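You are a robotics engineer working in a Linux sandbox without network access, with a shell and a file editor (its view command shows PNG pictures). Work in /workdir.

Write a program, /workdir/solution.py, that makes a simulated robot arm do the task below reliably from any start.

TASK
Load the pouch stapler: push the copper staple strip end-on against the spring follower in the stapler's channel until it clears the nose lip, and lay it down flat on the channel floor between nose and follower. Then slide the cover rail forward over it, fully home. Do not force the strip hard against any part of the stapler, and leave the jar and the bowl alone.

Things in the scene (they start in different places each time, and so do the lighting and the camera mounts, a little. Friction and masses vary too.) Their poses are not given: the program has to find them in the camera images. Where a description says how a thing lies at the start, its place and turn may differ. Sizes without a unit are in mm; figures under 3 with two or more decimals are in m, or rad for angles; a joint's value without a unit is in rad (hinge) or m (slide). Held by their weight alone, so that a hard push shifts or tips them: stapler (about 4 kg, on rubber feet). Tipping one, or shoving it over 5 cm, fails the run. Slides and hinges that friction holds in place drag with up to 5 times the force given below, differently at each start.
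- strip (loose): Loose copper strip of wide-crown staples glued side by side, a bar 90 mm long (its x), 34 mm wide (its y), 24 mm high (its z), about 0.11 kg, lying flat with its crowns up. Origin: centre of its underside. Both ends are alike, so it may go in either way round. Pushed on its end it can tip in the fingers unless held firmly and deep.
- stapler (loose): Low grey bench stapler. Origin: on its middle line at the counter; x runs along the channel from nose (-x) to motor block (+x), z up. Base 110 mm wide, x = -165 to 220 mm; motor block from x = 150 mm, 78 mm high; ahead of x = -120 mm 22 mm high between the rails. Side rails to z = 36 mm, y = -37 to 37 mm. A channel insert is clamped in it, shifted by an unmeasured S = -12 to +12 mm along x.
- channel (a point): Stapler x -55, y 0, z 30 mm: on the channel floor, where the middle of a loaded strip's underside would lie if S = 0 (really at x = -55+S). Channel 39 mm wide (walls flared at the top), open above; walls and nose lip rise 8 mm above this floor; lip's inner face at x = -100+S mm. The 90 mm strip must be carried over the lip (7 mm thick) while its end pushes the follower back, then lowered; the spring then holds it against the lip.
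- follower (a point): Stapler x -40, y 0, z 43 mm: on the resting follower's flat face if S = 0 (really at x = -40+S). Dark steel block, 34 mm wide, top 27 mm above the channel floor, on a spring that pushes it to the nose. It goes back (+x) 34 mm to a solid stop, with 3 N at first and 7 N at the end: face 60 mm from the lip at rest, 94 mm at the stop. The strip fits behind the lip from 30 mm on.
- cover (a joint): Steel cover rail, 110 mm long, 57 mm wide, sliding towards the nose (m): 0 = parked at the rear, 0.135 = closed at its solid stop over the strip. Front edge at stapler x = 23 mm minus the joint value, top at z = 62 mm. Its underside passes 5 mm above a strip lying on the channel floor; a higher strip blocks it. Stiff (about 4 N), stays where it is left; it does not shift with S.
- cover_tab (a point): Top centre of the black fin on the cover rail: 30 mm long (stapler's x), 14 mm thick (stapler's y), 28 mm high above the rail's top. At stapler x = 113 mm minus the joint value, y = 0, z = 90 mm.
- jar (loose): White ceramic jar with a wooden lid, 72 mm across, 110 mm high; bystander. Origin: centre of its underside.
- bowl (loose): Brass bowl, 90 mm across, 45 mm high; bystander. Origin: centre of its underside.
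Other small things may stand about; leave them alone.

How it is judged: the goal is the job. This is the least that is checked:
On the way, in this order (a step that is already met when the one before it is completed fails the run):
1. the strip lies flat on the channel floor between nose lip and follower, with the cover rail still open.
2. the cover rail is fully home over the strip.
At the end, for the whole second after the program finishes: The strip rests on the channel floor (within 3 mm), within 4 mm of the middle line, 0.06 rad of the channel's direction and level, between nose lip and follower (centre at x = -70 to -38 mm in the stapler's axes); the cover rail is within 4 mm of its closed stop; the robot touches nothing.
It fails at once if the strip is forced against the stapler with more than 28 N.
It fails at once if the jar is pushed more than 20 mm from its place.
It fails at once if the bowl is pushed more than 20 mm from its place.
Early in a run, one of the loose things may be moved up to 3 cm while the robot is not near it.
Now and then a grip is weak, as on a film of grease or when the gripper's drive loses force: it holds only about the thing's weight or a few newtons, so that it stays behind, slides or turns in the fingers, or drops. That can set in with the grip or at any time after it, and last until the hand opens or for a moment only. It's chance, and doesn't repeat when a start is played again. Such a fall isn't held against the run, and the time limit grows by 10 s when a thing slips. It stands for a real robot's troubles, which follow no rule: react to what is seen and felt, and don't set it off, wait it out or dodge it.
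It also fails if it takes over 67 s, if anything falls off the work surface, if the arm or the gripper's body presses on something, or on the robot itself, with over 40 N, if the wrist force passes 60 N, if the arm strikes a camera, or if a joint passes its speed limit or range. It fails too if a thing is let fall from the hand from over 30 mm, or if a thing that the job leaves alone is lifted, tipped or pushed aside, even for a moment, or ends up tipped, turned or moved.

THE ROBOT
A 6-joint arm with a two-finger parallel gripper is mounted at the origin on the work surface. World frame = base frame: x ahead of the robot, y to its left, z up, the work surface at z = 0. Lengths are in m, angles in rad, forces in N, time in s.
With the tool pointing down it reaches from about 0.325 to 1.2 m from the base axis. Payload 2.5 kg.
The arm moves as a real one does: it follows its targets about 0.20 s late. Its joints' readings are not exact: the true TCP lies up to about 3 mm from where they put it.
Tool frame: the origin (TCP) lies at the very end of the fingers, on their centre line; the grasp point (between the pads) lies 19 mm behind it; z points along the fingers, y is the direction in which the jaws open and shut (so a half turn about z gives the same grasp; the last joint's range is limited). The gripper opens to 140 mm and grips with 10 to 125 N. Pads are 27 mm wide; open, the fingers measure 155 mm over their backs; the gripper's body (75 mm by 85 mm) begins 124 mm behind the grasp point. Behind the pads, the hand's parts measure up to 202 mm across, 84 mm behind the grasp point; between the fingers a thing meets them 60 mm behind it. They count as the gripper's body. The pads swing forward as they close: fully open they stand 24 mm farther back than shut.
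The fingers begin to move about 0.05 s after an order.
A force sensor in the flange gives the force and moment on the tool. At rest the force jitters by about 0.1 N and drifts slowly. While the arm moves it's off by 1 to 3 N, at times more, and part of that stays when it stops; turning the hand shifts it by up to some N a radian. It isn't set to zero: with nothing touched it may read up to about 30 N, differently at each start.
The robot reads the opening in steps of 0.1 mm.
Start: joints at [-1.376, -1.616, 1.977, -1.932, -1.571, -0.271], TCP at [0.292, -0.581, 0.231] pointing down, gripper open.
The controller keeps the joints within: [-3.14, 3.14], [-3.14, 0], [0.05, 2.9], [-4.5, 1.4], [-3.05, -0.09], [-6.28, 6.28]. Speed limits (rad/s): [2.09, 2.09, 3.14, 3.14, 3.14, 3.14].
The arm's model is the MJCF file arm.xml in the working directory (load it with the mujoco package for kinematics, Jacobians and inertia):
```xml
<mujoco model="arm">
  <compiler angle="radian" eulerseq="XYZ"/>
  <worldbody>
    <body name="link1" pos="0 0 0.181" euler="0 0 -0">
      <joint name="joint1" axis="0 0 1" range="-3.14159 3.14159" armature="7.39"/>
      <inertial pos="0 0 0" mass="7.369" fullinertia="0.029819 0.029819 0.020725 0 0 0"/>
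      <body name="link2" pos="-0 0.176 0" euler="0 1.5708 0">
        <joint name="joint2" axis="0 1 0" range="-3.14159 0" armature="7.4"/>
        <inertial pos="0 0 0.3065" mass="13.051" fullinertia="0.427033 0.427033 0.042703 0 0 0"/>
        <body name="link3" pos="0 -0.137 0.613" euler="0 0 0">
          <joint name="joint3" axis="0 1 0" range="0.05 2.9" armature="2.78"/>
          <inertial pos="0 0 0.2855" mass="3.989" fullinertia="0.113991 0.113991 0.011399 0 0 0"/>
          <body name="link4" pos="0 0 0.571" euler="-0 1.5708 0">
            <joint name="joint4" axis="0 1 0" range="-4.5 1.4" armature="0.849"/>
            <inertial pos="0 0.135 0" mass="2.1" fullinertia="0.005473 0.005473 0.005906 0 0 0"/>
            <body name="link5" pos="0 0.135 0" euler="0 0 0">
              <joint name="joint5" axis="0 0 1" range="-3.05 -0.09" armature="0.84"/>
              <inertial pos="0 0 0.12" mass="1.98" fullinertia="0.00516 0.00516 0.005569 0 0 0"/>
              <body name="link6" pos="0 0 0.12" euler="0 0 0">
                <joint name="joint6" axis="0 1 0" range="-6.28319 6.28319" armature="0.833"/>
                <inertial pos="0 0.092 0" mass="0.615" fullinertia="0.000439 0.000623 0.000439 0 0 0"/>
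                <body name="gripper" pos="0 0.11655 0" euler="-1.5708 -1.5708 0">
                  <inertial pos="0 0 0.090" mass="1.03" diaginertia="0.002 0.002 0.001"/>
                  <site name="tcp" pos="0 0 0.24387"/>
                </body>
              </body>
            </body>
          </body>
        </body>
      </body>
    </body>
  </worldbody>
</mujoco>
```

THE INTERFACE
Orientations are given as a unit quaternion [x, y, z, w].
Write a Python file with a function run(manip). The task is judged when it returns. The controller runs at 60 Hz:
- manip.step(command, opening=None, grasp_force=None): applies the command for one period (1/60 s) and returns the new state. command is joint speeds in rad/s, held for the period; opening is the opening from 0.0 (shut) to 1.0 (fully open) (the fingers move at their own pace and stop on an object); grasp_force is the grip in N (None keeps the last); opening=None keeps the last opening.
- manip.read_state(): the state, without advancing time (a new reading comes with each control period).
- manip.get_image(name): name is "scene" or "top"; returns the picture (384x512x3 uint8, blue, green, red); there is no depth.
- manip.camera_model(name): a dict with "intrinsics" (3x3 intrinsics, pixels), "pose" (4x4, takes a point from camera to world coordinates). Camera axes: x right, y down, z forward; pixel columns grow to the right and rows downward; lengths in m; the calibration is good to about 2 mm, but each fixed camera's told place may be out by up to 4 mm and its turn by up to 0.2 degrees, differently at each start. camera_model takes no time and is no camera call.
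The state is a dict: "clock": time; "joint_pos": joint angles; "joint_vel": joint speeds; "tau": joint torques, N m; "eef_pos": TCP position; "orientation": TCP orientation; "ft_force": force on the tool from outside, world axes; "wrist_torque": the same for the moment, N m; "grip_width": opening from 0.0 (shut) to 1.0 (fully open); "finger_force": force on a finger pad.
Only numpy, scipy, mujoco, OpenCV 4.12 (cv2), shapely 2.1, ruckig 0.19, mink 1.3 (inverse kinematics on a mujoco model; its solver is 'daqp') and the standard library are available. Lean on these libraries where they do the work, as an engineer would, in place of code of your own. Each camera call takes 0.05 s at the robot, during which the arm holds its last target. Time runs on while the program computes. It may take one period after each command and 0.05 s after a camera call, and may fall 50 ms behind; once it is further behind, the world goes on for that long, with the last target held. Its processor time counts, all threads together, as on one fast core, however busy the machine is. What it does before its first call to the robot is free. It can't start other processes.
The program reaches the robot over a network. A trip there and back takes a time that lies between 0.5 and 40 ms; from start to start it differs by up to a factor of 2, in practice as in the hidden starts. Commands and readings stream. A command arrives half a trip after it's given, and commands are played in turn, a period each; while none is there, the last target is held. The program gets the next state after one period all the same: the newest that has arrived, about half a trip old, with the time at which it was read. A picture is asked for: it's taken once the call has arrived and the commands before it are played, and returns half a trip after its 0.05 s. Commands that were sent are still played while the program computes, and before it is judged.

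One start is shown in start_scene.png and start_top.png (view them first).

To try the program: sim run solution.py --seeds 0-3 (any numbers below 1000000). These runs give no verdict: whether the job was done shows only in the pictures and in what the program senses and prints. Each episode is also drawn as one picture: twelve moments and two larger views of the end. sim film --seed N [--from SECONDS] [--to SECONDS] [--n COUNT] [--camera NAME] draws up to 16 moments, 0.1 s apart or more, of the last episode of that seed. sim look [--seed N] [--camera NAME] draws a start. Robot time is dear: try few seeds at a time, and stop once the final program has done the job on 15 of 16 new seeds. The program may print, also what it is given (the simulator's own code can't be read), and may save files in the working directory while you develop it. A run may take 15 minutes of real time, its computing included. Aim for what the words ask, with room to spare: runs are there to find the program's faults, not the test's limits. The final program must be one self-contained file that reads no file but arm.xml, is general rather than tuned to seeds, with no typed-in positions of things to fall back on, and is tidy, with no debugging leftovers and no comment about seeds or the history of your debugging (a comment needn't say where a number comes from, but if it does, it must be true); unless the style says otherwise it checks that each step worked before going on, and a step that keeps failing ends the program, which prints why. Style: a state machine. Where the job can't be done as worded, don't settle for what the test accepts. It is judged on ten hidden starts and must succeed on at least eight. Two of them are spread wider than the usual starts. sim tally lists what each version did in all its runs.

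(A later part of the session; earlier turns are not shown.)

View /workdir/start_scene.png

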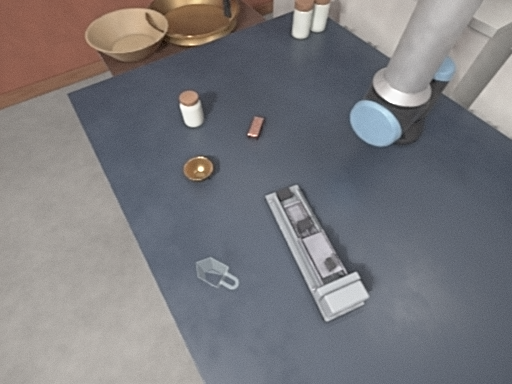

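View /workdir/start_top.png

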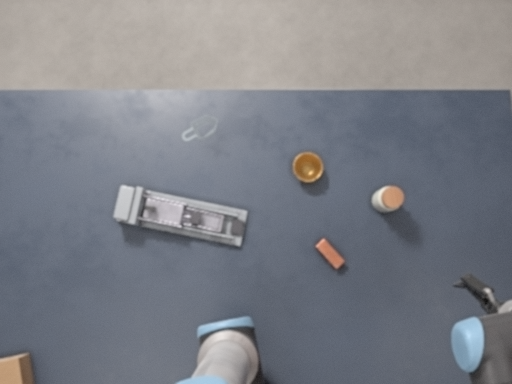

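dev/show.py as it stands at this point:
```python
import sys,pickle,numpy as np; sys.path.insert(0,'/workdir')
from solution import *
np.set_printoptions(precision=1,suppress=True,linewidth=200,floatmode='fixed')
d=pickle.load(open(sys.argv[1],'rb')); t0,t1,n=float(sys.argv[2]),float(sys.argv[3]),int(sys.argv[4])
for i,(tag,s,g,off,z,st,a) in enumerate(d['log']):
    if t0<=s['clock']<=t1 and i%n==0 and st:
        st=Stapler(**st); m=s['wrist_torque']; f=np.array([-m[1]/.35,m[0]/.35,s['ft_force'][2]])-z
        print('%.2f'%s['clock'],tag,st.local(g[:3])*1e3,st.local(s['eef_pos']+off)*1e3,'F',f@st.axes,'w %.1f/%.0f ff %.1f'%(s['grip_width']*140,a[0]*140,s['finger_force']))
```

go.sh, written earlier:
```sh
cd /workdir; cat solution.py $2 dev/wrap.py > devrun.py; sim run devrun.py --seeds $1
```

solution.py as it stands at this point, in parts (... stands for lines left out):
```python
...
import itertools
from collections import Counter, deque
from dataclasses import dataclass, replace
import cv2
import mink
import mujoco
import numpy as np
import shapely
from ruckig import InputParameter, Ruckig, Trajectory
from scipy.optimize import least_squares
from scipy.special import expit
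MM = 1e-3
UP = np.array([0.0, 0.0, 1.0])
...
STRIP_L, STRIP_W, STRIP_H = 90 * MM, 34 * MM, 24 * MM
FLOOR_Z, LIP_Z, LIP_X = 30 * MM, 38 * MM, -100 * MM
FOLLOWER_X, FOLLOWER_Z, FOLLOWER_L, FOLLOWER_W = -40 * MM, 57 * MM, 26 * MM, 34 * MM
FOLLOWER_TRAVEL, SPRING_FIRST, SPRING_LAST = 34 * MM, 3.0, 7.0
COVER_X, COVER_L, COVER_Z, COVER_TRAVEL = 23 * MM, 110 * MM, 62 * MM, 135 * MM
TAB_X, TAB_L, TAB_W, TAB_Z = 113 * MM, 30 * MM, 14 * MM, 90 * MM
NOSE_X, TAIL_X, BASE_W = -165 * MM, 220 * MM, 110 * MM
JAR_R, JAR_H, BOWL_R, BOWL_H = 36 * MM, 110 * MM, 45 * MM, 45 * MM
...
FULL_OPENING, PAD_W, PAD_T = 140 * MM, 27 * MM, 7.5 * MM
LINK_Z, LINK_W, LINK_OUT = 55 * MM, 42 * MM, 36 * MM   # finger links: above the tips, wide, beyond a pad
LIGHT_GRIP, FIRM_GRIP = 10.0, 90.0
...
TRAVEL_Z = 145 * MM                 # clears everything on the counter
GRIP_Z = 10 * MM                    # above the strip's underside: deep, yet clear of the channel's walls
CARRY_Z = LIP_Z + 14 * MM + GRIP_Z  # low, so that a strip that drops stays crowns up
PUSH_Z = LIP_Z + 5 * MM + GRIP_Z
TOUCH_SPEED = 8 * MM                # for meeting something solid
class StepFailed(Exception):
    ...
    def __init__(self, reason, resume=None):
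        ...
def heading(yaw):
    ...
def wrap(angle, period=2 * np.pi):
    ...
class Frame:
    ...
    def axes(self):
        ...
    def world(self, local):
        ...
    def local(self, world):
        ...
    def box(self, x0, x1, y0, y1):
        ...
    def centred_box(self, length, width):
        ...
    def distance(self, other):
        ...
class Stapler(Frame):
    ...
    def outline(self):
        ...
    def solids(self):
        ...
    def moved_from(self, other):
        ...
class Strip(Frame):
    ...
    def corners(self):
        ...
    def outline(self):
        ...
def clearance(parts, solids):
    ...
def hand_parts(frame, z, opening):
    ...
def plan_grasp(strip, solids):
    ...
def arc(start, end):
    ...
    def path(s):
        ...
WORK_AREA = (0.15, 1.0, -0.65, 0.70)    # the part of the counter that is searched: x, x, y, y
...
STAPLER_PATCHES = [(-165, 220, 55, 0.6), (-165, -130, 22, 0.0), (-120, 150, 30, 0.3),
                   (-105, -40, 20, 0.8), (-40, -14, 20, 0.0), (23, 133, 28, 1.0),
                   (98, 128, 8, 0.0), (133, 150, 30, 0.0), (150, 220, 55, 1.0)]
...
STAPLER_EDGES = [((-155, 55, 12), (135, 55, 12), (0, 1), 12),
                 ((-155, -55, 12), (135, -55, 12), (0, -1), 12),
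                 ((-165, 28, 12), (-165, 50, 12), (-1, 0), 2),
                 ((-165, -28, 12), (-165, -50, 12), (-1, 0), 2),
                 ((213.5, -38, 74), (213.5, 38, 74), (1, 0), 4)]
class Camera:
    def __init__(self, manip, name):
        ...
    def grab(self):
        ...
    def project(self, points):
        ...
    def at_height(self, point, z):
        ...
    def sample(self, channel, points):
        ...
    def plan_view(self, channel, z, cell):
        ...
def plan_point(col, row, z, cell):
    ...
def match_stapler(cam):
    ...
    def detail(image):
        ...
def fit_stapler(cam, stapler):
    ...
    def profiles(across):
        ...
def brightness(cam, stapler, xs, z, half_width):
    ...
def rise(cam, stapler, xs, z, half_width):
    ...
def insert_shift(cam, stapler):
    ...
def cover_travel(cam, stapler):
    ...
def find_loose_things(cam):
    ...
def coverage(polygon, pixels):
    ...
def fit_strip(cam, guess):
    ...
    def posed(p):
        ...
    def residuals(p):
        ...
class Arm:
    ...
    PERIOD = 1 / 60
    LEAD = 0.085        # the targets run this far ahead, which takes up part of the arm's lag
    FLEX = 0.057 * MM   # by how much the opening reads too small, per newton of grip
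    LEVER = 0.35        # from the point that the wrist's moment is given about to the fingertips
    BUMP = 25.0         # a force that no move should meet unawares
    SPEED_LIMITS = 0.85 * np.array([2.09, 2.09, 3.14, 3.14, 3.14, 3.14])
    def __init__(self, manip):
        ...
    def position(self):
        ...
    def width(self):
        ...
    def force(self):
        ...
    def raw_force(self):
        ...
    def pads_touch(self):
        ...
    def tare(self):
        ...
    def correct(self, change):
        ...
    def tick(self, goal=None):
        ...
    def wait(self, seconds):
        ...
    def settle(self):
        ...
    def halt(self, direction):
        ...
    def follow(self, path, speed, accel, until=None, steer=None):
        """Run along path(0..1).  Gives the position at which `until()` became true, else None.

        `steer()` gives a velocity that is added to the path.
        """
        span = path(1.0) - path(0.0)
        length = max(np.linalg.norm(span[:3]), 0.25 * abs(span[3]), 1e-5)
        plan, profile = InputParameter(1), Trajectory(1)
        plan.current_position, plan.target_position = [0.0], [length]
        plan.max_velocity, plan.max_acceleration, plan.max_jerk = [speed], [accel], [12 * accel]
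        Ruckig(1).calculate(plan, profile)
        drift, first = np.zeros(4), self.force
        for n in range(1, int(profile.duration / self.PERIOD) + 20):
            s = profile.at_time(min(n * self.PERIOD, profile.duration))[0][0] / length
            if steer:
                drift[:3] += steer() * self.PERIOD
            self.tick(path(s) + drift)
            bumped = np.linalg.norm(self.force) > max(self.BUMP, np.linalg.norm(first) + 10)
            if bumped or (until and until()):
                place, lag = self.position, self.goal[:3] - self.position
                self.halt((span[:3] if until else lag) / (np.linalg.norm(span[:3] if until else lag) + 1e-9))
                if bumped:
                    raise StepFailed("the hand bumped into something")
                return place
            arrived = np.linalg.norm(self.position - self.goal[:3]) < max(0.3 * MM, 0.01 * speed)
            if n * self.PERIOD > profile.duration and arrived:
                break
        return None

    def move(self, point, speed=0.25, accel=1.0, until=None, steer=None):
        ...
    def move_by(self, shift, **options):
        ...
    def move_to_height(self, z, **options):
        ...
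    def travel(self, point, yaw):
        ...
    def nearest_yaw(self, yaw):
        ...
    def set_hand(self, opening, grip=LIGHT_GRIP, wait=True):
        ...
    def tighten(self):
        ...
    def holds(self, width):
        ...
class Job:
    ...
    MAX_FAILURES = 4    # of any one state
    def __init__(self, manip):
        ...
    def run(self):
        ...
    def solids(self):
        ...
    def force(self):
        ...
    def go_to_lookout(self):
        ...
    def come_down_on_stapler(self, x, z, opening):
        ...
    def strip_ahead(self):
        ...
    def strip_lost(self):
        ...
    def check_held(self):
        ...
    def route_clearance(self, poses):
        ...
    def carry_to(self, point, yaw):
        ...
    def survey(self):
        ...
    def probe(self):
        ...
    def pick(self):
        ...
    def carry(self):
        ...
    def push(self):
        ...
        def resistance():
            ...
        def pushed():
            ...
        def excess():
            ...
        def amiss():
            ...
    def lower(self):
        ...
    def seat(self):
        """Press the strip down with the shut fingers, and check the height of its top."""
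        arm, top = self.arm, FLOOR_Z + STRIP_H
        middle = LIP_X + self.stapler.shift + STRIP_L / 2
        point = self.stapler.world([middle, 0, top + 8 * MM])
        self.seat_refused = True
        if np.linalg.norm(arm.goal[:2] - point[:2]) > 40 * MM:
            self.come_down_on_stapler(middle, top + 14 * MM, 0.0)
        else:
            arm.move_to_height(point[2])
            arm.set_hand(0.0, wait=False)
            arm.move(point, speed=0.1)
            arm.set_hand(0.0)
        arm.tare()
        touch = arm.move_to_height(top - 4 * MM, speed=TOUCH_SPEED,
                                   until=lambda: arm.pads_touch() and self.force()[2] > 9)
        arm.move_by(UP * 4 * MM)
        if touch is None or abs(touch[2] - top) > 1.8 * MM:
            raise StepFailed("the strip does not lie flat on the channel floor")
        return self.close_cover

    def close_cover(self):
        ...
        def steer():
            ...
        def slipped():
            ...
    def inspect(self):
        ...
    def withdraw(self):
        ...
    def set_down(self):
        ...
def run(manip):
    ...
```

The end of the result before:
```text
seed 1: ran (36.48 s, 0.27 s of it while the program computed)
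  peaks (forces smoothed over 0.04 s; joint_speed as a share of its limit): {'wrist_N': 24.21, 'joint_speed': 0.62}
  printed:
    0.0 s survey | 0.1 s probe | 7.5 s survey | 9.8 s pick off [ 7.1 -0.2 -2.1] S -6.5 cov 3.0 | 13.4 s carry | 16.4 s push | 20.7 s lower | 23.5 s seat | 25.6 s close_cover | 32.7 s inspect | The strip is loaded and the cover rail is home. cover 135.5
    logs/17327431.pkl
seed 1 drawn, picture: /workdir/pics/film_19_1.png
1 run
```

```bash
cd /workdir; python dev/show.py logs/17327431.pkl 16.4 33 6
```

View /workdir/pics/film_19_1.png

```text
16.48 push [-109.5    0.0   62.0] [-111.0    0.6   61.9] F [ 0.4 -0.2 -1.6] w 29.0/0 ff 88.3
16.58 push [-109.5    0.0   62.0] [-109.8    0.2   61.9] F [ 0.1 -0.0 -1.3] w 29.0/0 ff 88.3
16.68 push [-109.5    0.0   62.0] [-109.5    0.1   61.9] F [ 0.0  0.0 -0.9] w 29.0/0 ff 88.3
16.78 push [-109.5    0.0   61.9] [-109.5    0.1   61.9] F [-0.0 -0.0 -0.1] w 29.0/0 ff 88.3
16.88 push [-109.5    0.0   60.6] [-109.5    0.0   61.7] F [-0.0 -0.0  0.1] w 29.0/0 ff 88.3
16.98 push [-109.5    0.0   59.2] [-109.5    0.0   60.6] F [-0.0  0.0  0.5] w 29.0/0 ff 88.3
17.08 push [-109.5    0.0   57.8] [-109.5    0.1   59.3] F [-0.0  0.0  0.0] w 29.0/0 ff 88.3
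17.18 push [-109.5    0.0   56.4] [-109.5    0.1   57.9] F [-0.0 -0.0  0.2] w 29.0/0 ff 88.3
17.28 push [-109.5    0.0   55.0] [-109.5    0.1   56.5] F [-0.0 -0.0  0.4] w 29.0/0 ff 88.3
17.38 push [-109.5    0.0   53.6] [-109.5    0.1   55.1] F [ 0.0  0.0 -0.8] w 29.0/0 ff 88.3
17.48 push [-109.5    0.0   53.0] [-109.5    0.1   53.7] F [-0.0 -0.0 -0.3] w 29.0/0 ff 88.3
17.58 push [-109.4    0.0   53.0] [-109.4    0.1   53.0] F [ 0.0 -0.0 -0.1] w 29.0/0 ff 88.3
17.68 push [-107.7   -0.0   53.0] [-109.3    0.1   53.0] F [-0.1  0.0 -0.4] w 29.0/0 ff 88.3
17.78 push [-104.7    0.0   53.0] [-107.7    0.1   52.9] F [-0.1 -0.0  0.0] w 29.0/0 ff 88.3
17.88 push [-101.8   -0.0   53.0] [-104.9    0.1   52.9] F [-0.0 -0.0  0.4] w 29.0/0 ff 88.3
17.98 push [-98.7  -0.0  53.0] [-102.0    0.1   52.9] F [ 0.0 -0.0 -0.6] w 29.0/0 ff 88.3
18.08 push [-95.7   0.0  53.0] [-99.0   0.1  52.9] F [-0.0 -0.0 -0.5] w 29.0/0 ff 88.3
18.18 push [-92.7   0.0  53.0] [-96.0   0.1  52.9] F [-0.0  0.0  0.2] w 29.0/0 ff 88.3
18.28 push [-89.7   0.0  53.0] [-93.0   0.1  52.9] F [-0.0 -0.0  0.4] w 29.0/0 ff 88.3
18.38 push [-91.0   0.0  53.0] [-90.2   0.0  53.0] F [-4.3  0.7  0.2] w 29.0/0 ff 88.3
18.48 push [-90.1   0.0  53.0] [-89.4   0.1  53.0] F [-2.8  0.2 -0.5] w 29.0/0 ff 88.4
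18.58 push [-87.3   0.0  53.0] [-89.3   0.0  53.0] F [-4.2  0.7 -0.3] w 29.0/0 ff 88.4
18.68 push [-84.3   0.0  53.0] [-87.5   0.0  53.0] F [-4.6  0.6 -0.2] w 29.0/0 ff 88.4
18.78 push [-81.3   0.0  53.0] [-84.8   0.0  53.0] F [-5.0  0.6 -0.8] w 29.0/0 ff 88.4
18.88 push [-78.3   0.0  53.0] [-82.0   0.0  53.1] F [-5.4  0.5 -0.3] w 29.0/0 ff 88.4
18.98 push [-75.3   0.0  53.0] [-79.0   0.0  53.1] F [-5.7  0.5 -0.5] w 29.0/0 ff 88.4
19.08 push [-72.3   0.0  53.0] [-76.1  -0.0  53.1] F [-6.0  0.5 -0.9] w 29.0/0 ff 88.3
19.18 push [-69.3  -0.0  53.0] [-73.1  -0.0  53.1] F [-6.4  0.4 -0.5] w 29.0/0 ff 88.3
19.28 push [-66.3   0.0  53.0] [-70.2  -0.0  53.1] F [-6.7  0.4 -1.4] w 29.0/0 ff 88.3
19.38 push [-63.3   0.0  53.0] [-67.2  -0.0  53.1] F [-7.0  0.3 -1.3] w 29.0/0 ff 88.3
19.48 push [-60.6   0.0  53.0] [-64.2  -0.0  53.1] F [-7.4  0.3 -1.3] w 29.0/0 ff 88.3
19.58 push [-60.0   0.0  53.0] [-61.7  -0.0  53.1] F [-7.2  0.1 -1.3] w 29.0/0 ff 88.3
19.68 push [-60.0   0.0  53.0] [-60.9  -0.0  53.1] F [-7.1  0.0 -1.3] w 29.0/0 ff 88.4
19.78 push [-60.0   0.0  53.0] [-60.7  -0.0  53.1] F [-7.1  0.1 -1.1] w 29.0/0 ff 88.4
19.88 push [-60.0   0.0  53.0] [-60.7  -0.0  53.1] F [-7.1  0.1 -1.2] w 29.0/0 ff 88.4
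19.98 push [-59.4  -0.0  53.0] [-60.6  -0.0  53.1] F [-7.2  0.1 -1.2] w 29.0/0 ff 88.4
20.08 push [-58.6  -0.0  53.0] [-60.1  -0.0  53.1] F [-7.3  0.1 -1.3] w 29.0/0 ff 88.4
20.18 push [-57.8   0.0  53.0] [-59.4  -0.0  53.1] F [-7.4  0.1 -1.4] w 29.0/0 ff 88.4
20.28 push [-57.0   0.0  53.0] [-58.6  -0.0  53.1] F [-7.5  0.1 -1.6] w 29.0/0 ff 88.4
20.38 push [-56.2  -0.0  53.0] [-57.8  -0.0  53.1] F [-7.6  0.1 -1.5] w 29.0/0 ff 88.4
20.48 push [-55.4  -0.0  53.0] [-57.0  -0.1  53.1] F [-7.7  0.1 -2.0] w 29.0/0 ff 88.4
20.58 push [-57.0   0.0  53.0] [-56.6  -0.1  53.2] F [-13.2   1.1  -1.1] w 29.0/0 ff 88.3
20.68 push [-58.0   0.0  53.0] [-57.2  -0.0  53.1] F [-6.3 -0.0 -0.6] w 29.0/0 ff 88.4
20.78 lower [-58.0   0.0  52.8] [-58.1  -0.0  53.1] F [-6.4  0.3 -0.2] w 29.0/0 ff 88.4
20.88 lower [-58.0   0.0  52.0] [-58.4  -0.1  52.9] F [-6.3  0.4  0.6] w 29.0/0 ff 88.5
20.98 lower [-58.0   0.0  51.2] [-58.5  -0.2  52.3] F [-6.3  0.0  1.1] w 29.0/0 ff 88.5
21.08 lower [-58.0   0.0  50.4] [-58.6  -0.2  51.5] F [-6.3 -0.0  0.9] w 29.0/0 ff 88.5
21.18 lower [-58.0   0.0  49.6] [-58.6  -0.2  50.7] F [-6.3  0.0  0.4] w 29.0/0 ff 88.5
21.28 lower [-58.0   0.0  48.8] [-58.6  -0.2  49.9] F [-6.3  0.0  0.6] w 29.0/0 ff 88.5
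21.38 lower [-58.0   0.0  48.0] [-58.6  -0.2  49.1] F [-6.3 -0.0  0.9] w 29.0/0 ff 88.5
21.48 lower [-58.0   0.0  47.2] [-58.6  -0.2  48.3] F [-6.3  0.0  1.0] w 29.0/0 ff 88.5
21.58 lower [-58.0   0.0  46.4] [-58.6  -0.2  47.5] F [-6.3 -0.0  1.1] w 29.0/0 ff 88.5
21.68 lower [-58.0   0.0  45.6] [-58.6  -0.2  46.7] F [-6.3  0.0  1.6] w 29.0/0 ff 88.5
21.78 lower [-58.0   0.0  44.8] [-58.6  -0.2  45.9] F [-6.4 -0.0  1.0] w 29.0/0 ff 88.5
21.88 lower [-58.0   0.0  44.0] [-58.6  -0.2  45.1] F [-6.4  0.0  1.3] w 29.0/0 ff 88.5
21.98 lower [-58.0   0.0  43.2] [-58.6  -0.2  44.3] F [-6.3  0.0  0.7] w 29.0/0 ff 88.5
22.08 lower [-58.0   0.0  42.4] [-58.6  -0.2  43.5] F [-6.4  0.0  0.8] w 29.0/0 ff 88.5
22.18 lower [-58.0   0.0  41.6] [-58.6  -0.2  42.7] F [-6.4  0.0  1.1] w 29.0/0 ff 88.5
22.28 lower [-58.0   0.0  40.8] [-58.6  -0.2  41.9] F [-6.4  0.0  1.3] w 29.0/0 ff 88.5
22.38 lower [-58.0   0.0  41.3] [-58.6  -0.2  41.2] F [-5.5  2.4  9.6] w 29.0/0 ff 89.3
22.48 lower [-58.0   0.0  41.7] [-58.8  -0.5  41.3] F [-6.3  0.0  4.5] w 29.0/0 ff 88.8
22.58 lower [-58.0   0.0  41.7] [-58.7  -0.2  41.6] F [-7.3 -0.9 -0.3] w 29.0/0 ff 88.4
22.68 lower [-58.0   0.0  41.7] [-58.6  -0.1  41.7] F [-7.3 -0.7 -0.5] w 29.0/0 ff 88.4
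22.78 lower [-58.0   0.0  41.7] [-58.6  -0.1  41.8] F [-7.3 -0.6 -0.6] w 29.0/0 ff 88.4
22.88 lower [-58.4   0.0  41.7] [-58.6  -0.1  41.8] F [-7.1 -0.6 -0.7] w 29.0/0 ff 88.4
22.98 lower [-59.2   0.0  41.7] [-59.0  -0.1  41.8] F [-6.2 -0.6 -0.4] w 29.0/0 ff 88.4
23.08 lower [-60.0   0.0  41.7] [-59.7  -0.1  41.8] F [-6.1 -0.6 -0.4] w 29.0/0 ff 88.4
23.18 lower [-60.8   0.0  41.7] [-60.5  -0.1  41.8] F [-6.1 -0.6 -0.6] w 29.0/0 ff 88.4
23.28 lower [-61.6   0.0  41.7] [-61.2  -0.1  41.8] F [-2.4 -0.7  0.2] w 29.0/0 ff 88.4
23.38 lower [-61.3   0.0  41.7] [-61.4  -0.0  41.7] F [ 4.0 -1.3  1.9] w 30.0/48 ff 72.2
23.48 lower [-61.3   0.0  41.7] [-61.5   0.1  41.6] F [-0.0  0.0  1.4] w 45.7/48 ff 0.0
23.58 seat [-61.3   0.0  42.3] [-61.4   0.0  41.7] F [-0.0 -0.0  0.9] w 48.0/48 ff 0.0
23.68 seat [-61.3   0.0  49.4] [-61.3   0.2  42.6] F [-0.0 -0.0 -0.7] w 48.0/48 ff 0.0
23.78 seat [-61.3   0.0  59.1] [-61.3   0.3  49.0] F [0.0 0.0 0.0] w 48.0/48 ff 0.0
23.88 seat [-61.3   0.0  62.0] [-61.4  -0.1  57.8] F [ 0.0 -0.0  0.9] w 48.0/48 ff 0.0
23.98 seat [-61.5   0.0  62.0] [-61.5  -0.3  61.4] F [ 0.1 -0.0  0.5] w 47.1/0 ff 0.0
24.08 seat [-61.5   0.0  62.0] [-61.6  -0.1  61.9] F [ 0.1 -0.0 -0.4] w 23.6/0 ff 0.0
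24.18 seat [-61.5   0.0  62.0] [-61.5  -0.0  62.0] F [ 0.0 -0.0  0.1] w 0.8/0 ff 0.0
24.28 seat [-61.5   0.0  61.5] [-61.5  -0.0  62.0] F [0.0 0.0 0.3] w 0.0/0 ff 0.0
24.38 seat [-61.5   0.0  60.7] [-61.5  -0.0  61.6] F [-0.0 -0.0 -0.2] w 0.0/0 ff 0.0
24.48 seat [-61.5   0.0  59.9] [-61.5  -0.0  60.8] F [-0.0  0.0  0.0] w 0.0/0 ff 0.0
24.58 seat [-61.5   0.0  59.1] [-61.5  -0.0  60.0] F [-0.0 -0.0  0.0] w 0.0/0 ff 0.0
24.68 seat [-61.5   0.0  58.3] [-61.5  -0.0  59.2] F [-0.0  0.0  0.7] w 0.0/0 ff 0.0
24.78 seat [-61.5   0.0  57.5] [-61.5  -0.0  58.4] F [-0.0  0.0  0.4] w 0.0/0 ff 0.0
24.88 seat [-61.5   0.0  56.7] [-61.5  -0.0  57.6] F [-0.1  0.0  1.0] w 0.0/0 ff 0.0
24.98 seat [-61.5   0.0  55.9] [-61.5  -0.0  56.8] F [-0.0 -0.0  0.5] w 0.0/0 ff 0.0
25.08 seat [-61.5   0.0  55.1] [-61.5  -0.0  56.0] F [-0.1 -0.0  1.0] w 0.0/0 ff 0.0
25.18 seat [-61.5   0.0  54.3] [-61.5  -0.0  55.2] F [-0.1  0.0  1.2] w 0.0/0 ff 0.0
25.28 seat [-61.5   0.0  53.5] [-61.5  -0.1  54.5] F [0.7 0.3 2.9] w 0.0/0 ff 0.8
25.38 seat [-61.5   0.0  54.0] [-61.5  -0.2  53.9] F [ 3.6  5.6 15.5] w 0.0/0 ff 7.3
25.48 seat [-61.5   0.0  56.2] [-61.5  -0.3  54.1] F [1.8 1.4 4.9] w 0.0/0 ff 2.1
25.58 seat [-61.5   0.0  58.0] [-61.5   0.1  55.9] F [-0.0  0.0  0.7] w 0.0/0 ff 0.0
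25.68 close_cover [-61.5   0.0  59.2] [-61.5  -0.1  57.7] F [-0.0 -0.0  0.5] w 0.0/0 ff 0.0
25.78 close_cover [-61.5   0.0  68.3] [-61.4   0.2  59.5] F [-0.0 -0.0 -0.7] w 0.0/0 ff 0.0
25.88 close_cover [-61.5   0.0  84.7] [-61.4   0.4  68.1] F [-0.0  0.0 -1.5] w 0.0/0 ff 0.0
25.98 close_cover [-61.5   0.0  98.0] [-61.5  -0.0  83.2] F [-0.1 -0.0  1.0] w 0.0/0 ff 0.0
26.08 close_cover [-61.5   0.0 102.0] [-61.7  -0.5  96.1] F [-0.0 -0.0  1.9] w 0.0/0 ff 0.0
26.18 close_cover [-61.4   0.0 102.0] [-61.7  -0.4 101.1] F [ 0.0 -0.0  0.5] w 0.0/40 ff 0.0
26.28 close_cover [-57.0   0.0 102.0] [-61.2  -0.2 101.9] F [-0.3 -0.0  0.1] w 16.1/40 ff 0.0
26.38 close_cover [-42.8   0.0 102.0] [-56.5  -0.1 102.0] F [-0.7  0.0  0.4] w 39.0/40 ff 0.0
26.48 close_cover [-19.8   0.0 102.0] [-43.0  -0.2 102.0] F [-0.7  0.0 -0.5] w 40.0/40 ff 0.0
26.58 close_cover [  5.2   0.0 102.0] [-21.5  -0.4 102.0] F [-0.2 -0.0  0.1] w 40.0/40 ff 0.0
26.68 close_cover [ 30.2   0.0 102.0] [  2.9  -0.5 102.0] F [-0.1 -0.0  1.0] w 40.0/40 ff 0.0
26.78 close_cover [ 55.2  -0.0 102.0] [ 27.8  -0.5 102.0] F [-0.1 -0.0  1.0] w 40.0/40 ff 0.0
26.88 close_cover [ 79.8  -0.0 102.0] [ 52.7  -0.6 102.0] F [ 0.0 -0.0  0.3] w 40.0/40 ff 0.0
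26.98 close_cover [ 98.4   0.0 102.0] [ 77.0  -0.5 102.0] F [ 0.4 -0.0  0.8] w 40.0/40 ff 0.0
27.08 close_cover [107.1   0.0 102.0] [ 95.5  -0.3 102.0] F [ 0.6 -0.0  0.8] w 40.0/40 ff 0.0
27.18 close_cover [108.0   0.0 102.0] [105.0  -0.1 102.0] F [0.5 0.0 0.4] w 40.0/40 ff 0.0
27.28 close_cover [108.0   0.0 101.4] [107.4  -0.0 102.0] F [ 0.1 -0.0 -0.0] w 40.0/40 ff 0.0
27.38 close_cover [108.0   0.0  95.2] [107.8  -0.2 101.1] F [ 0.0 -0.0  1.2] w 40.0/40 ff 0.0
27.48 close_cover [108.0   0.0  87.2] [107.9  -0.3  95.6] F [-0.0 -0.0  1.0] w 40.0/40 ff 0.0
27.58 close_cover [108.0   0.0  79.2] [108.0  -0.1  87.9] F [-0.0 -0.0  1.3] w 40.0/40 ff 0.0
27.68 close_cover [108.0   0.0  71.2] [108.0  -0.1  80.0] F [-0.1  0.0  1.9] w 40.0/40 ff 0.0
27.78 close_cover [108.0   0.0  67.1] [108.0  -0.0  72.2] F [-0.1 -0.0  0.8] w 40.0/40 ff 0.0
27.88 close_cover [108.0   0.0  67.0] [108.0   0.2  67.9] F [-0.0 -0.0 -0.0] w 40.0/40 ff 0.0
27.98 close_cover [108.0   0.0  67.0] [108.0   0.1  67.1] F [-0.0 -0.0  0.4] w 40.0/40 ff 0.0
28.08 close_cover [108.0   0.0  67.0] [108.0   0.0  67.0] F [-0.0 -0.0  0.7] w 40.0/40 ff 0.0
28.18 close_cover [108.0   0.0  67.0] [108.0  -0.0  67.0] F [ 0.0 -0.0 -0.2] w 35.9/0 ff 0.0
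28.28 close_cover [108.0   0.0  67.0] [108.0  -0.1  67.1] F [-0.0 -5.4 -5.3] w 13.4/0 ff 12.4
28.38 close_cover [108.0   0.0  67.0] [108.0  -0.3  67.1] F [ 0.3 -3.5 -2.4] w 13.4/0 ff 12.9
28.48 close_cover [108.0   0.0  67.0] [108.0  -0.3  67.2] F [ 0.6 -2.4  0.4] w 12.7/0 ff 27.4
28.58 close_cover [108.0   0.0  67.0] [108.0  -0.3  67.3] F [ 0.7 -1.1  2.1] w 11.7/0 ff 51.8
28.68 close_cover [108.0   0.0  67.0] [108.0  -0.4  67.3] F [0.9 0.1 4.2] w 10.5/0 ff 76.5
28.78 close_cover [107.9   0.0  66.9] [108.0  -0.4  67.4] F [0.8 0.4 4.1] w 9.9/0 ff 88.8
28.88 close_cover [106.5   0.0  66.7] [107.8  -0.4  67.4] F [3.4 1.8 7.7] w 9.9/0 ff 89.2
28.98 close_cover [102.5   0.1  66.6] [107.1  -0.4  67.3] F [12.1  2.9 11.8] w 9.9/0 ff 89.7
29.08 close_cover [96.7  0.2 66.6] [103.5  -0.4  67.3] F [12.1  2.7 12.2] w 9.9/0 ff 89.7
29.18 close_cover [90.7  0.3 66.6] [98.1 -0.4 67.3] F [12.1  2.3 12.0] w 9.9/0 ff 89.6
29.28 close_cover [84.7  0.3 66.6] [92.2 -0.3 67.3] F [12.0  2.0 11.9] w 9.9/0 ff 89.6
29.38 close_cover [78.7  0.4 66.6] [86.2 -0.3 67.3] F [12.0  1.8 12.1] w 9.9/0 ff 89.6
29.48 close_cover [72.7  0.4 66.6] [80.2 -0.3 67.3] F [12.0  1.6 12.2] w 9.9/0 ff 89.6
29.58 close_cover [66.7  0.5 66.6] [74.2 -0.2 67.3] F [12.0  1.4 11.3] w 9.9/0 ff 89.6
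29.68 close_cover [60.7  0.5 66.6] [68.2 -0.2 67.3] F [12.1  1.3 11.3] w 9.9/0 ff 89.6
29.78 close_cover [54.7  0.6 66.6] [62.2 -0.2 67.3] F [12.1  1.3 11.6] w 9.9/0 ff 89.6
29.88 close_cover [48.7  0.6 66.6] [56.1 -0.1 67.3] F [12.1  1.3 11.8] w 9.9/0 ff 89.7
29.98 close_cover [42.7  0.6 66.6] [50.1 -0.1 67.3] F [12.1  1.2 12.0] w 9.9/0 ff 89.7
30.08 close_cover [36.7  0.7 66.6] [44.1 -0.1 67.3] F [12.0  1.1 12.6] w 9.9/0 ff 89.7
30.18 close_cover [30.7  0.7 66.6] [38.1 -0.0 67.3] F [12.1  0.9 11.3] w 9.9/0 ff 89.6
30.28 close_cover [24.7  0.7 66.6] [32.1 -0.0 67.3] F [12.1  0.9 11.9] w 9.9/0 ff 89.7
30.38 close_cover [18.7  0.8 66.6] [26.1  0.0 67.3] F [12.1  1.0 12.8] w 9.9/0 ff 89.7
30.48 close_cover [12.7  0.8 66.6] [20.1  0.0 67.3] F [12.1  0.9 12.2] w 9.9/0 ff 89.7
30.58 close_cover [ 6.7  0.8 66.6] [14.1  0.1 67.3] F [12.1  0.9 12.5] w 9.9/0 ff 89.7
30.68 close_cover [ 0.7  0.8 66.6] [ 8.1  0.1 67.3] F [12.1  0.8 12.3] w 9.9/0 ff 89.7
30.78 close_cover [-5.3  0.9 66.6] [ 2.1  0.1 67.3] F [12.1  0.8 12.8] w 9.9/0 ff 89.7
30.88 close_cover [-11.2   0.9  66.6] [-3.9  0.1 67.3] F [12.1  0.7 12.6] w 9.9/0 ff 89.7
30.98 close_cover [-15.8   0.9  66.6] [-9.8  0.2 67.3] F [11.9  0.7 12.1] w 9.9/0 ff 89.7
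31.08 close_cover [-17.8   0.9  66.6] [-14.3   0.2  67.3] F [11.7  0.6 11.4] w 9.9/0 ff 89.7
31.18 close_cover [-18.0   1.0  66.6] [-16.6   0.2  67.3] F [11.5  0.4 12.0] w 9.9/0 ff 89.6
31.28 close_cover [-18.0   1.0  66.6] [-17.1   0.2  67.3] F [11.6  0.2 11.9] w 9.9/0 ff 89.6
31.38 close_cover [-18.0   1.0  66.6] [-17.2   0.2  67.3] F [11.6  0.0 11.6] w 9.9/0 ff 89.6
31.48 close_cover [-18.0   1.0  66.6] [-17.2   0.2  67.3] F [11.6  0.1 12.0] w 9.9/0 ff 89.6
31.58 close_cover [-18.7   1.0  66.6] [-17.3   0.2  67.3] F [11.7  0.1 11.9] w 9.9/0 ff 89.6
31.68 close_cover [-19.5   1.0  66.6] [-17.9   0.2  67.3] F [11.7  0.1 11.6] w 9.9/0 ff 89.6
31.78 close_cover [-20.3   1.0  66.6] [-18.7   0.2  67.3] F [11.7  0.1 11.9] w 9.9/0 ff 89.6
31.88 close_cover [-21.1   1.0  66.6] [-19.5   0.2  67.3] F [11.7  0.2 12.0] w 9.9/0 ff 89.6
31.98 close_cover [-21.9   1.0  66.6] [-20.3   0.2  67.3] F [11.7  0.2 12.0] w 9.9/0 ff 89.6
32.08 close_cover [-22.7   1.0  66.6] [-21.1   0.2  67.3] F [11.7  0.2 11.7] w 9.9/0 ff 89.7
32.18 close_cover [-23.5   1.0  66.6] [-21.9   0.2  67.3] F [11.7  0.2 12.0] w 9.9/0 ff 89.7
32.28 close_cover [-24.3   1.0  66.6] [-22.7   0.3  67.3] F [11.7  0.2 12.1] w 9.9/0 ff 89.7
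32.38 close_cover [-25.1   1.0  66.6] [-23.5   0.3  67.3] F [11.7  0.1 12.0] w 9.9/0 ff 89.6
32.48 close_cover [-25.9   1.0  66.6] [-24.0   0.3  67.3] F [17.8  0.5 14.8] w 9.9/0 ff 89.9
32.58 close_cover [-24.0   1.0  66.6] [-24.0   0.4  67.1] F [ 0.8 -1.5  0.1] w 14.8/34 ff 0.4
32.68 close_cover [-24.0   1.0  66.6] [-24.6   1.0  66.7] F [-0.1  0.1  0.6] w 33.7/34 ff 0.0
32.78 inspect [-24.0   1.0  70.6] [-24.3   1.0  66.7] F [-0.0  0.0  0.3] w 34.0/34 ff 0.0
32.88 inspect [-24.0   1.0  92.0] [-24.0   1.5  71.4] F [-0.0  0.1 -2.0] w 34.0/34 ff 0.0
32.98 inspect [-24.0   1.0 123.1] [-24.0   1.4  90.9] F [-0.0  0.1 -0.9] w 34.0/34 ff 0.0
```

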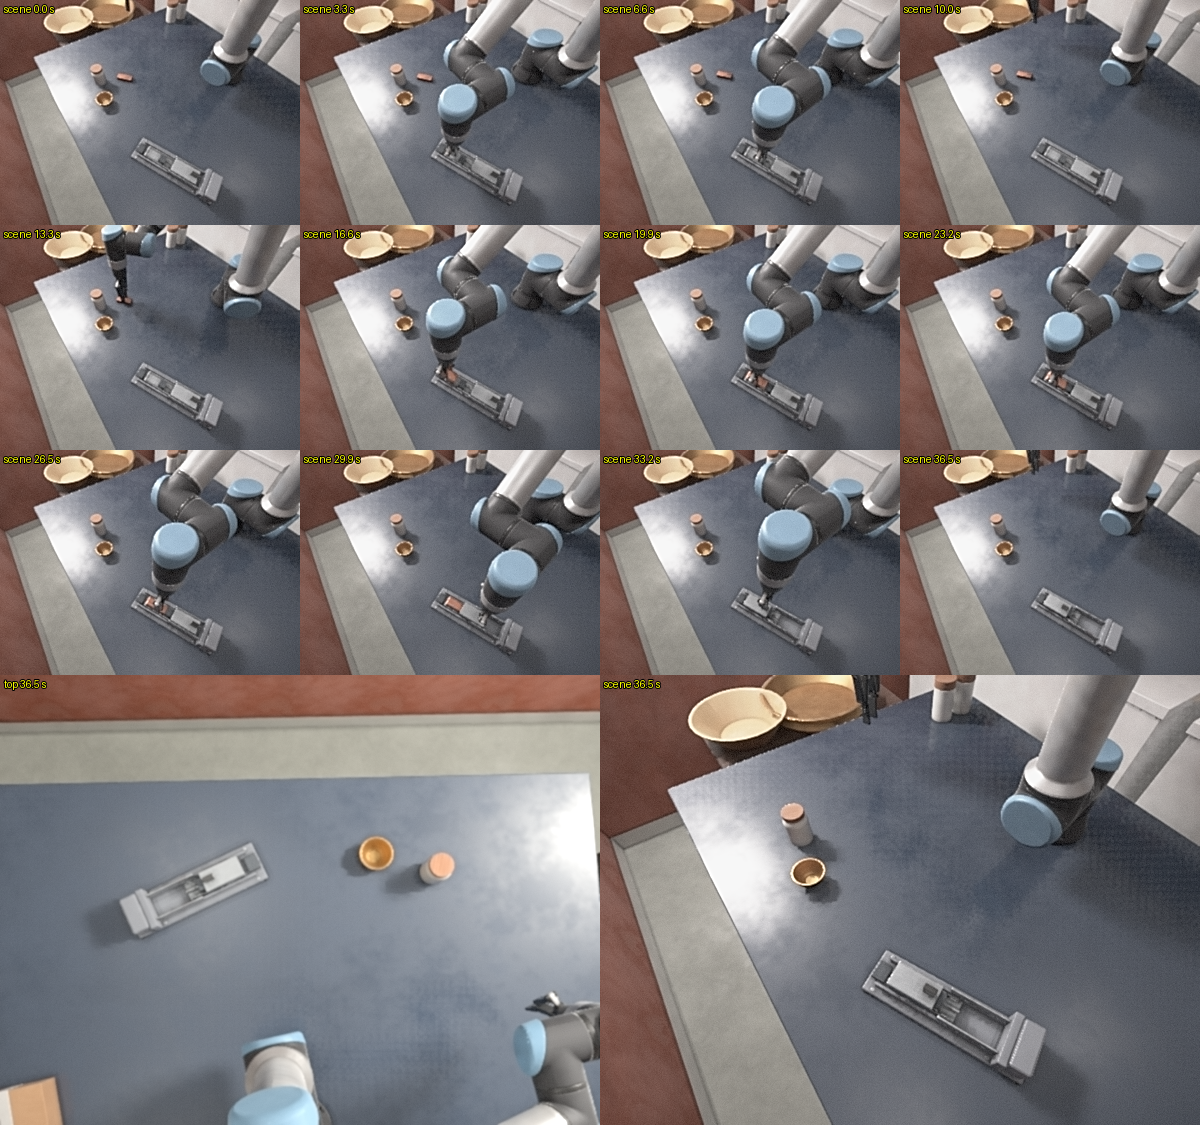

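```bash
cd /workdir; python - <<'E'
s=open('solution.py').read()
def rep(a,b,n=1):
    global s
    assert s.count(a)>=1,a
    s=s.replace(a,b)
rep('''            self.tick(path(s) + drift)
''','''            before = self.position
            self.tick(path(s) + drift)
''')
rep('''            arrived = np.linalg.norm(self.position - self.goal[:3]) < max(0.3 * MM, 0.01 * speed)
            if n * self.PERIOD > profile.duration and arrived:
                break
''','''            arrived = np.linalg.norm(self.position - self.goal[:3]) < 0.01 * speed
            slowed = 0 < np.linalg.norm(self.position - before) < 0.2 * speed * self.PERIOD
            if n * self.PERIOD > profile.duration + 0.05 and (arrived or slowed):
                break
''')
rep("self.force()[2] > 9)","self.force()[2] > 7)")
open('solution.py','w').write(s)
E
bash dev/go.sh 2-9
```

```text
seed 2: ran (40.98 s, 0.42 s of it while the program computed)
  peaks (forces smoothed over 0.04 s; joint_speed as a share of its limit): {'wrist_N': 22.48, 'joint_speed': 0.78}
  printed:
    0.0 s survey | 0.1 s probe | failed: the follower is not where it was seen | 4.4 s survey | 6.4 s probe | 13.5 s survey | 15.5 s pick off [ 3.3 -6.4 -1.6] S 1.0 cov 6.5 | 19.1 s carry | 22.0 s push | 26.1 s lower | 28.5 s seat | 30.6 s close_cover | 37.6 s inspect | The strip is loaded and the cover rail is home. cover 136.0
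    logs/17432968.pkl
seed 3: ran (35.23 s, 0.35 s of it while the program computed)
  peaks (forces smoothed over 0.04 s; joint_speed as a share of its limit): {'wrist_N': 23.28, 'joint_speed': 0.66}
  printed:
    0.0 s survey | 0.1 s probe | 7.8 s survey | 9.8 s pick off [-3.3 -1.9 -1.2] S -10.5 cov 3.0 | 13.4 s carry | 16.2 s push | 20.2 s lower | 22.7 s seat | 24.9 s close_cover | 31.7 s inspect | The strip is loaded and the cover rail is home. cover 136.0
    logs/17430081.pkl
seed 4: ran (35.13 s, 0.42 s of it while the program computed)
  peaks (forces smoothed over 0.04 s; joint_speed as a share of its limit): {'wrist_N': 22.99, 'joint_speed': 0.68}
  printed:
    0.0 s survey | 0.1 s probe | 7.9 s survey | 9.9 s pick off [-1.3 1.2 -1.2] S 1.0 cov 3.5 | 13.8 s carry | 15.9 s push | 20.0 s lower | 22.5 s seat | 24.7 s close_cover | 31.7 s inspect | The strip is loaded and the cover rail is home. cover 136.5
    logs/17429341.pkl
seed 5: ran (35.81 s, 0.22 s of it while the program computed)
  peaks (forces smoothed over 0.04 s; joint_speed as a share of its limit): {'wrist_N': 22.93, 'joint_speed': 0.84}
  printed:
    0.0 s survey | 0.1 s probe | 7.6 s survey | 9.8 s pick off [ 0.8 -0.4 -1.1] S -11.5 cov 2.0 | 13.6 s carry | 16.5 s push | 20.5 s lower | 23.1 s seat | 25.3 s close_cover | 32.1 s inspect | The strip is loaded and the cover rail is home. cover 135.0
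    logs/17427636.pkl
seed 6: ran (35.53 s, 0.2 s of it while the program computed)
  peaks (forces smoothed over 0.04 s; joint_speed as a share of its limit): {'wrist_N': 18.35, 'joint_speed': 0.83}
  printed:
    0.0 s survey | 0.1 s probe | 7.6 s survey | 9.8 s pick off [-3.4 0.2 -1.5] S 9.0 cov 6.0 | 13.4 s carry | 16.3 s push | 20.4 s lower | 22.9 s seat | 25.1 s close_cover | 31.9 s inspect | The strip is loaded and the cover rail is home. cover 136.0
    logs/17471936.pkl
seed 7: ran (45.7 s, 0.17 s of it while the program computed)
  peaks (forces smoothed over 0.04 s; joint_speed as a share of its limit): {'wrist_N': 22.01, 'joint_speed': 0.8}
  printed:
    0.0 s survey | 0.1 s probe | 7.7 s survey | 9.9 s probe | 17.6 s survey | 19.8 s pick off [-2.5 -0.2 -1.6] S -7.0 cov 7.5 | 23.3 s carry | 26.4 s push | 30.6 s lower | 33.0 s seat | 35.2 s close_cover | 42.1 s inspect | The strip is loaded and the cover rail is home. cover 136.5
    logs/17483702.pkl
seed 8: ran (34.4 s, 0.08 s of it while the program computed)
  peaks (forces smoothed over 0.04 s; joint_speed as a share of its limit): {'wrist_N': 26.13, 'joint_speed': 0.61}
  printed:
    0.0 s survey | 0.1 s probe | 7.4 s survey | 9.4 s pick off [-0.9 -2. -1.1] S 8.5 cov 2.5 | 13.0 s carry | 15.5 s push | 19.6 s lower | 22.3 s seat | 24.4 s close_cover | 31.1 s inspect | The strip is loaded and the cover rail is home. cover 135.5
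    logs/17473235.pkl
seed 9: ran (34.98 s, 0.09 s of it while the program computed)
  peaks (forces smoothed over 0.04 s; joint_speed as a share of its limit): {'wrist_N': 20.89, 'joint_speed': 0.62}
  printed:
    0.0 s survey | 0.1 s probe | 7.5 s survey | 9.7 s pick off [ 0.4 -6.5 -2.1] S 5.5 cov 7.0 | 13.5 s carry | 16.1 s push | 20.1 s lower | 22.6 s seat | 24.8 s close_cover | 31.4 s inspect | The strip is loaded and the cover rail is home. cover 135.5
    logs/17480993.pkl
seed 2 drawn, picture: /workdir/pics/film_27_2.png
seed 3 drawn, picture: /workdir/pics/film_27_3.png
seed 4 drawn, picture: /workdir/pics/film_27_4.png
seed 5 drawn, picture: /workdir/pics/film_27_5.png
seed 6 drawn, picture: /workdir/pics/film_27_6.png
seed 7 drawn, picture: /workdir/pics/film_27_7.png
seed 8 drawn, picture: /workdir/pics/film_27_8.png
seed 9 drawn, picture: /workdir/pics/film_27_9.png
8 run
```

```bash
cd /workdir; cat > dev/summ.py <<'E'
import sys,pickle,numpy as np; sys.path.insert(0,'/workdir')
from solution import *
tiles=[]
class M:
    def __init__(s,d): s.d=d
    def camera_model(s,n): return s.d['cams'][n]
    def get_image(s,n): return s.im
for f in sys.argv[1:]:
    d=pickle.load(open(f,'rb')); L=[l for l in d['log'] if l[5]]
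    tag=np.array([l[0] for l in L]); P=np.array([Stapler(**l[5]).local(l[1]['eef_pos']+l[3]) for l in L])*1e3
    F=np.array([(np.array([-l[1]['wrist_torque'][1]/.35,l[1]['wrist_torque'][0]/.35,l[1]['ft_force'][2]])-l[4])@Stapler(**l[5]).axes for l in L])
    N=np.convolve(np.linalg.norm(F,axis=1),[.5,.5],'same'); S=L[-1][5]['shift']*1e3
    o=f[-12:-4]+' peak '+' '.join('%s %.0f'%(t,N[tag==t].max()) for t in('probe','pick','push','lower','seat','close_cover','withdraw','set_down') if (tag==t).any())
    if (tag=='close_cover').any():
        k=tag=='lower'; c=(tag=='close_cover')&(P[:,2]<70)&(P[:,0]>0)&(P[:,0]<80)
        o+=' | land %.1f latF %.1f xend %.1f seat %.1f drag %.1f dy %.1f'%(P[k,2].min(),abs(F[k&(P[:,2]>43),1]).max(),P[k,0][-1]-S+55,P[tag=='seat',2][40:].min(),np.median(F[c,0]),P[c,1][-1])
    m=M(d); top=Camera(m,'top'); ps=[]
    for t,n,im in d['imgs']:
        if n=='top':
            m.im=im; top.grab()
            try: st=fit_stapler(top,ps[-1][1] if t==d['imgs'][-1][0] else match_stapler(top)); ps.append((t,st))
            except StepFailed: o+=' [%.0f hid]'%t
    o+=' | stapler moves '+' '.join('%.0fs:%.1f/%.1f'%(b[0],b[1].distance(a[1])*1e3,np.degrees(b[1].yaw-a[1].yaw)) for a,b in zip(ps,ps[1:]))
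    print(o)
    x,y=np.meshgrid(np.arange(-.19,.24,.001),np.arange(-.07,.07,.001)); tiles.append(top.sample(m.im,ps[-1][1].world(np.dstack([x,y,0*x+.062]))))
while len(tiles)%4: tiles.append(0*tiles[0])
cv2.imwrite('/tmp/a.png',np.vstack([np.hstack(tiles[i:i+4]) for i in range(0,len(tiles),4)]))
E
python dev/summ.py logs/174*.pkl
```

View /tmp/a.png

```text
17427636 peak probe 15 pick 10 push 14 lower 18 seat 20 close_cover 23 | land 40.1 latF 0.6 xend -1.7 seat 53.8 drag 11.9 dy 0.3 | stapler moves 10s:0.0/-0.0 14s:0.0/0.0 34s:0.2/-0.1
17429341 peak probe 16 pick 19 push 15 lower 21 seat 21 close_cover 23 | land 40.5 latF 0.6 xend -0.4 seat 53.7 drag 11.8 dy 0.2 | stapler moves 10s:0.0/0.0 15s:0.1/0.0 34s:0.1/-0.0
17430081 peak probe 16 pick 15 push 13 lower 16 seat 22 close_cover 24 | land 41.1 latF 0.9 xend -1.5 seat 53.9 drag 12.0 dy 0.2 | stapler moves 10s:0.1/-0.0 14s:0.2/0.1 34s:0.2/-0.1
17432968 peak probe 14 pick 15 push 14 lower 17 seat 18 close_cover 23 | land 41.3 latF 1.0 xend -0.3 seat 53.8 drag 11.9 dy 0.1 | stapler moves 6s:28.9/-0.0 15s:0.1/0.0 20s:0.1/0.1 40s:0.1/-0.1
17471936 peak probe 14 pick 9 push 13 lower 17 seat 16 close_cover 18 | land 40.5 latF 0.7 xend 1.0 seat 53.8 drag 6.9 dy 0.0 | stapler moves 10s:0.1/-0.0 14s:0.1/-0.1 34s:0.1/0.0
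17473235 peak probe 15 pick 9 push 13 lower 16 seat 27 close_cover 27 | land 40.0 latF 0.9 xend -0.8 seat 53.9 drag 12.2 dy 0.3 | stapler moves 9s:0.1/0.0 14s:0.1/0.0 33s:0.1/-0.0
17480993 peak probe 12 pick 19 push 14 lower 15 seat 19 close_cover 21 | land 42.1 latF 1.1 xend -1.9 seat 53.9 drag 7.4 dy 0.2 | stapler moves 10s:0.1/0.0 14s:0.0/0.0 34s:0.1/-0.0
17483702 peak probe 15 pick 16 push 14 lower 19 seat 18 close_cover 22 | land 41.3 latF 1.1 xend 3.3 seat 53.8 drag 11.8 dy 0.2 | stapler moves 10s:24.2/0.0 20s:0.1/-0.0 24s:0.1/-0.0 44s:0.0/0.1
```

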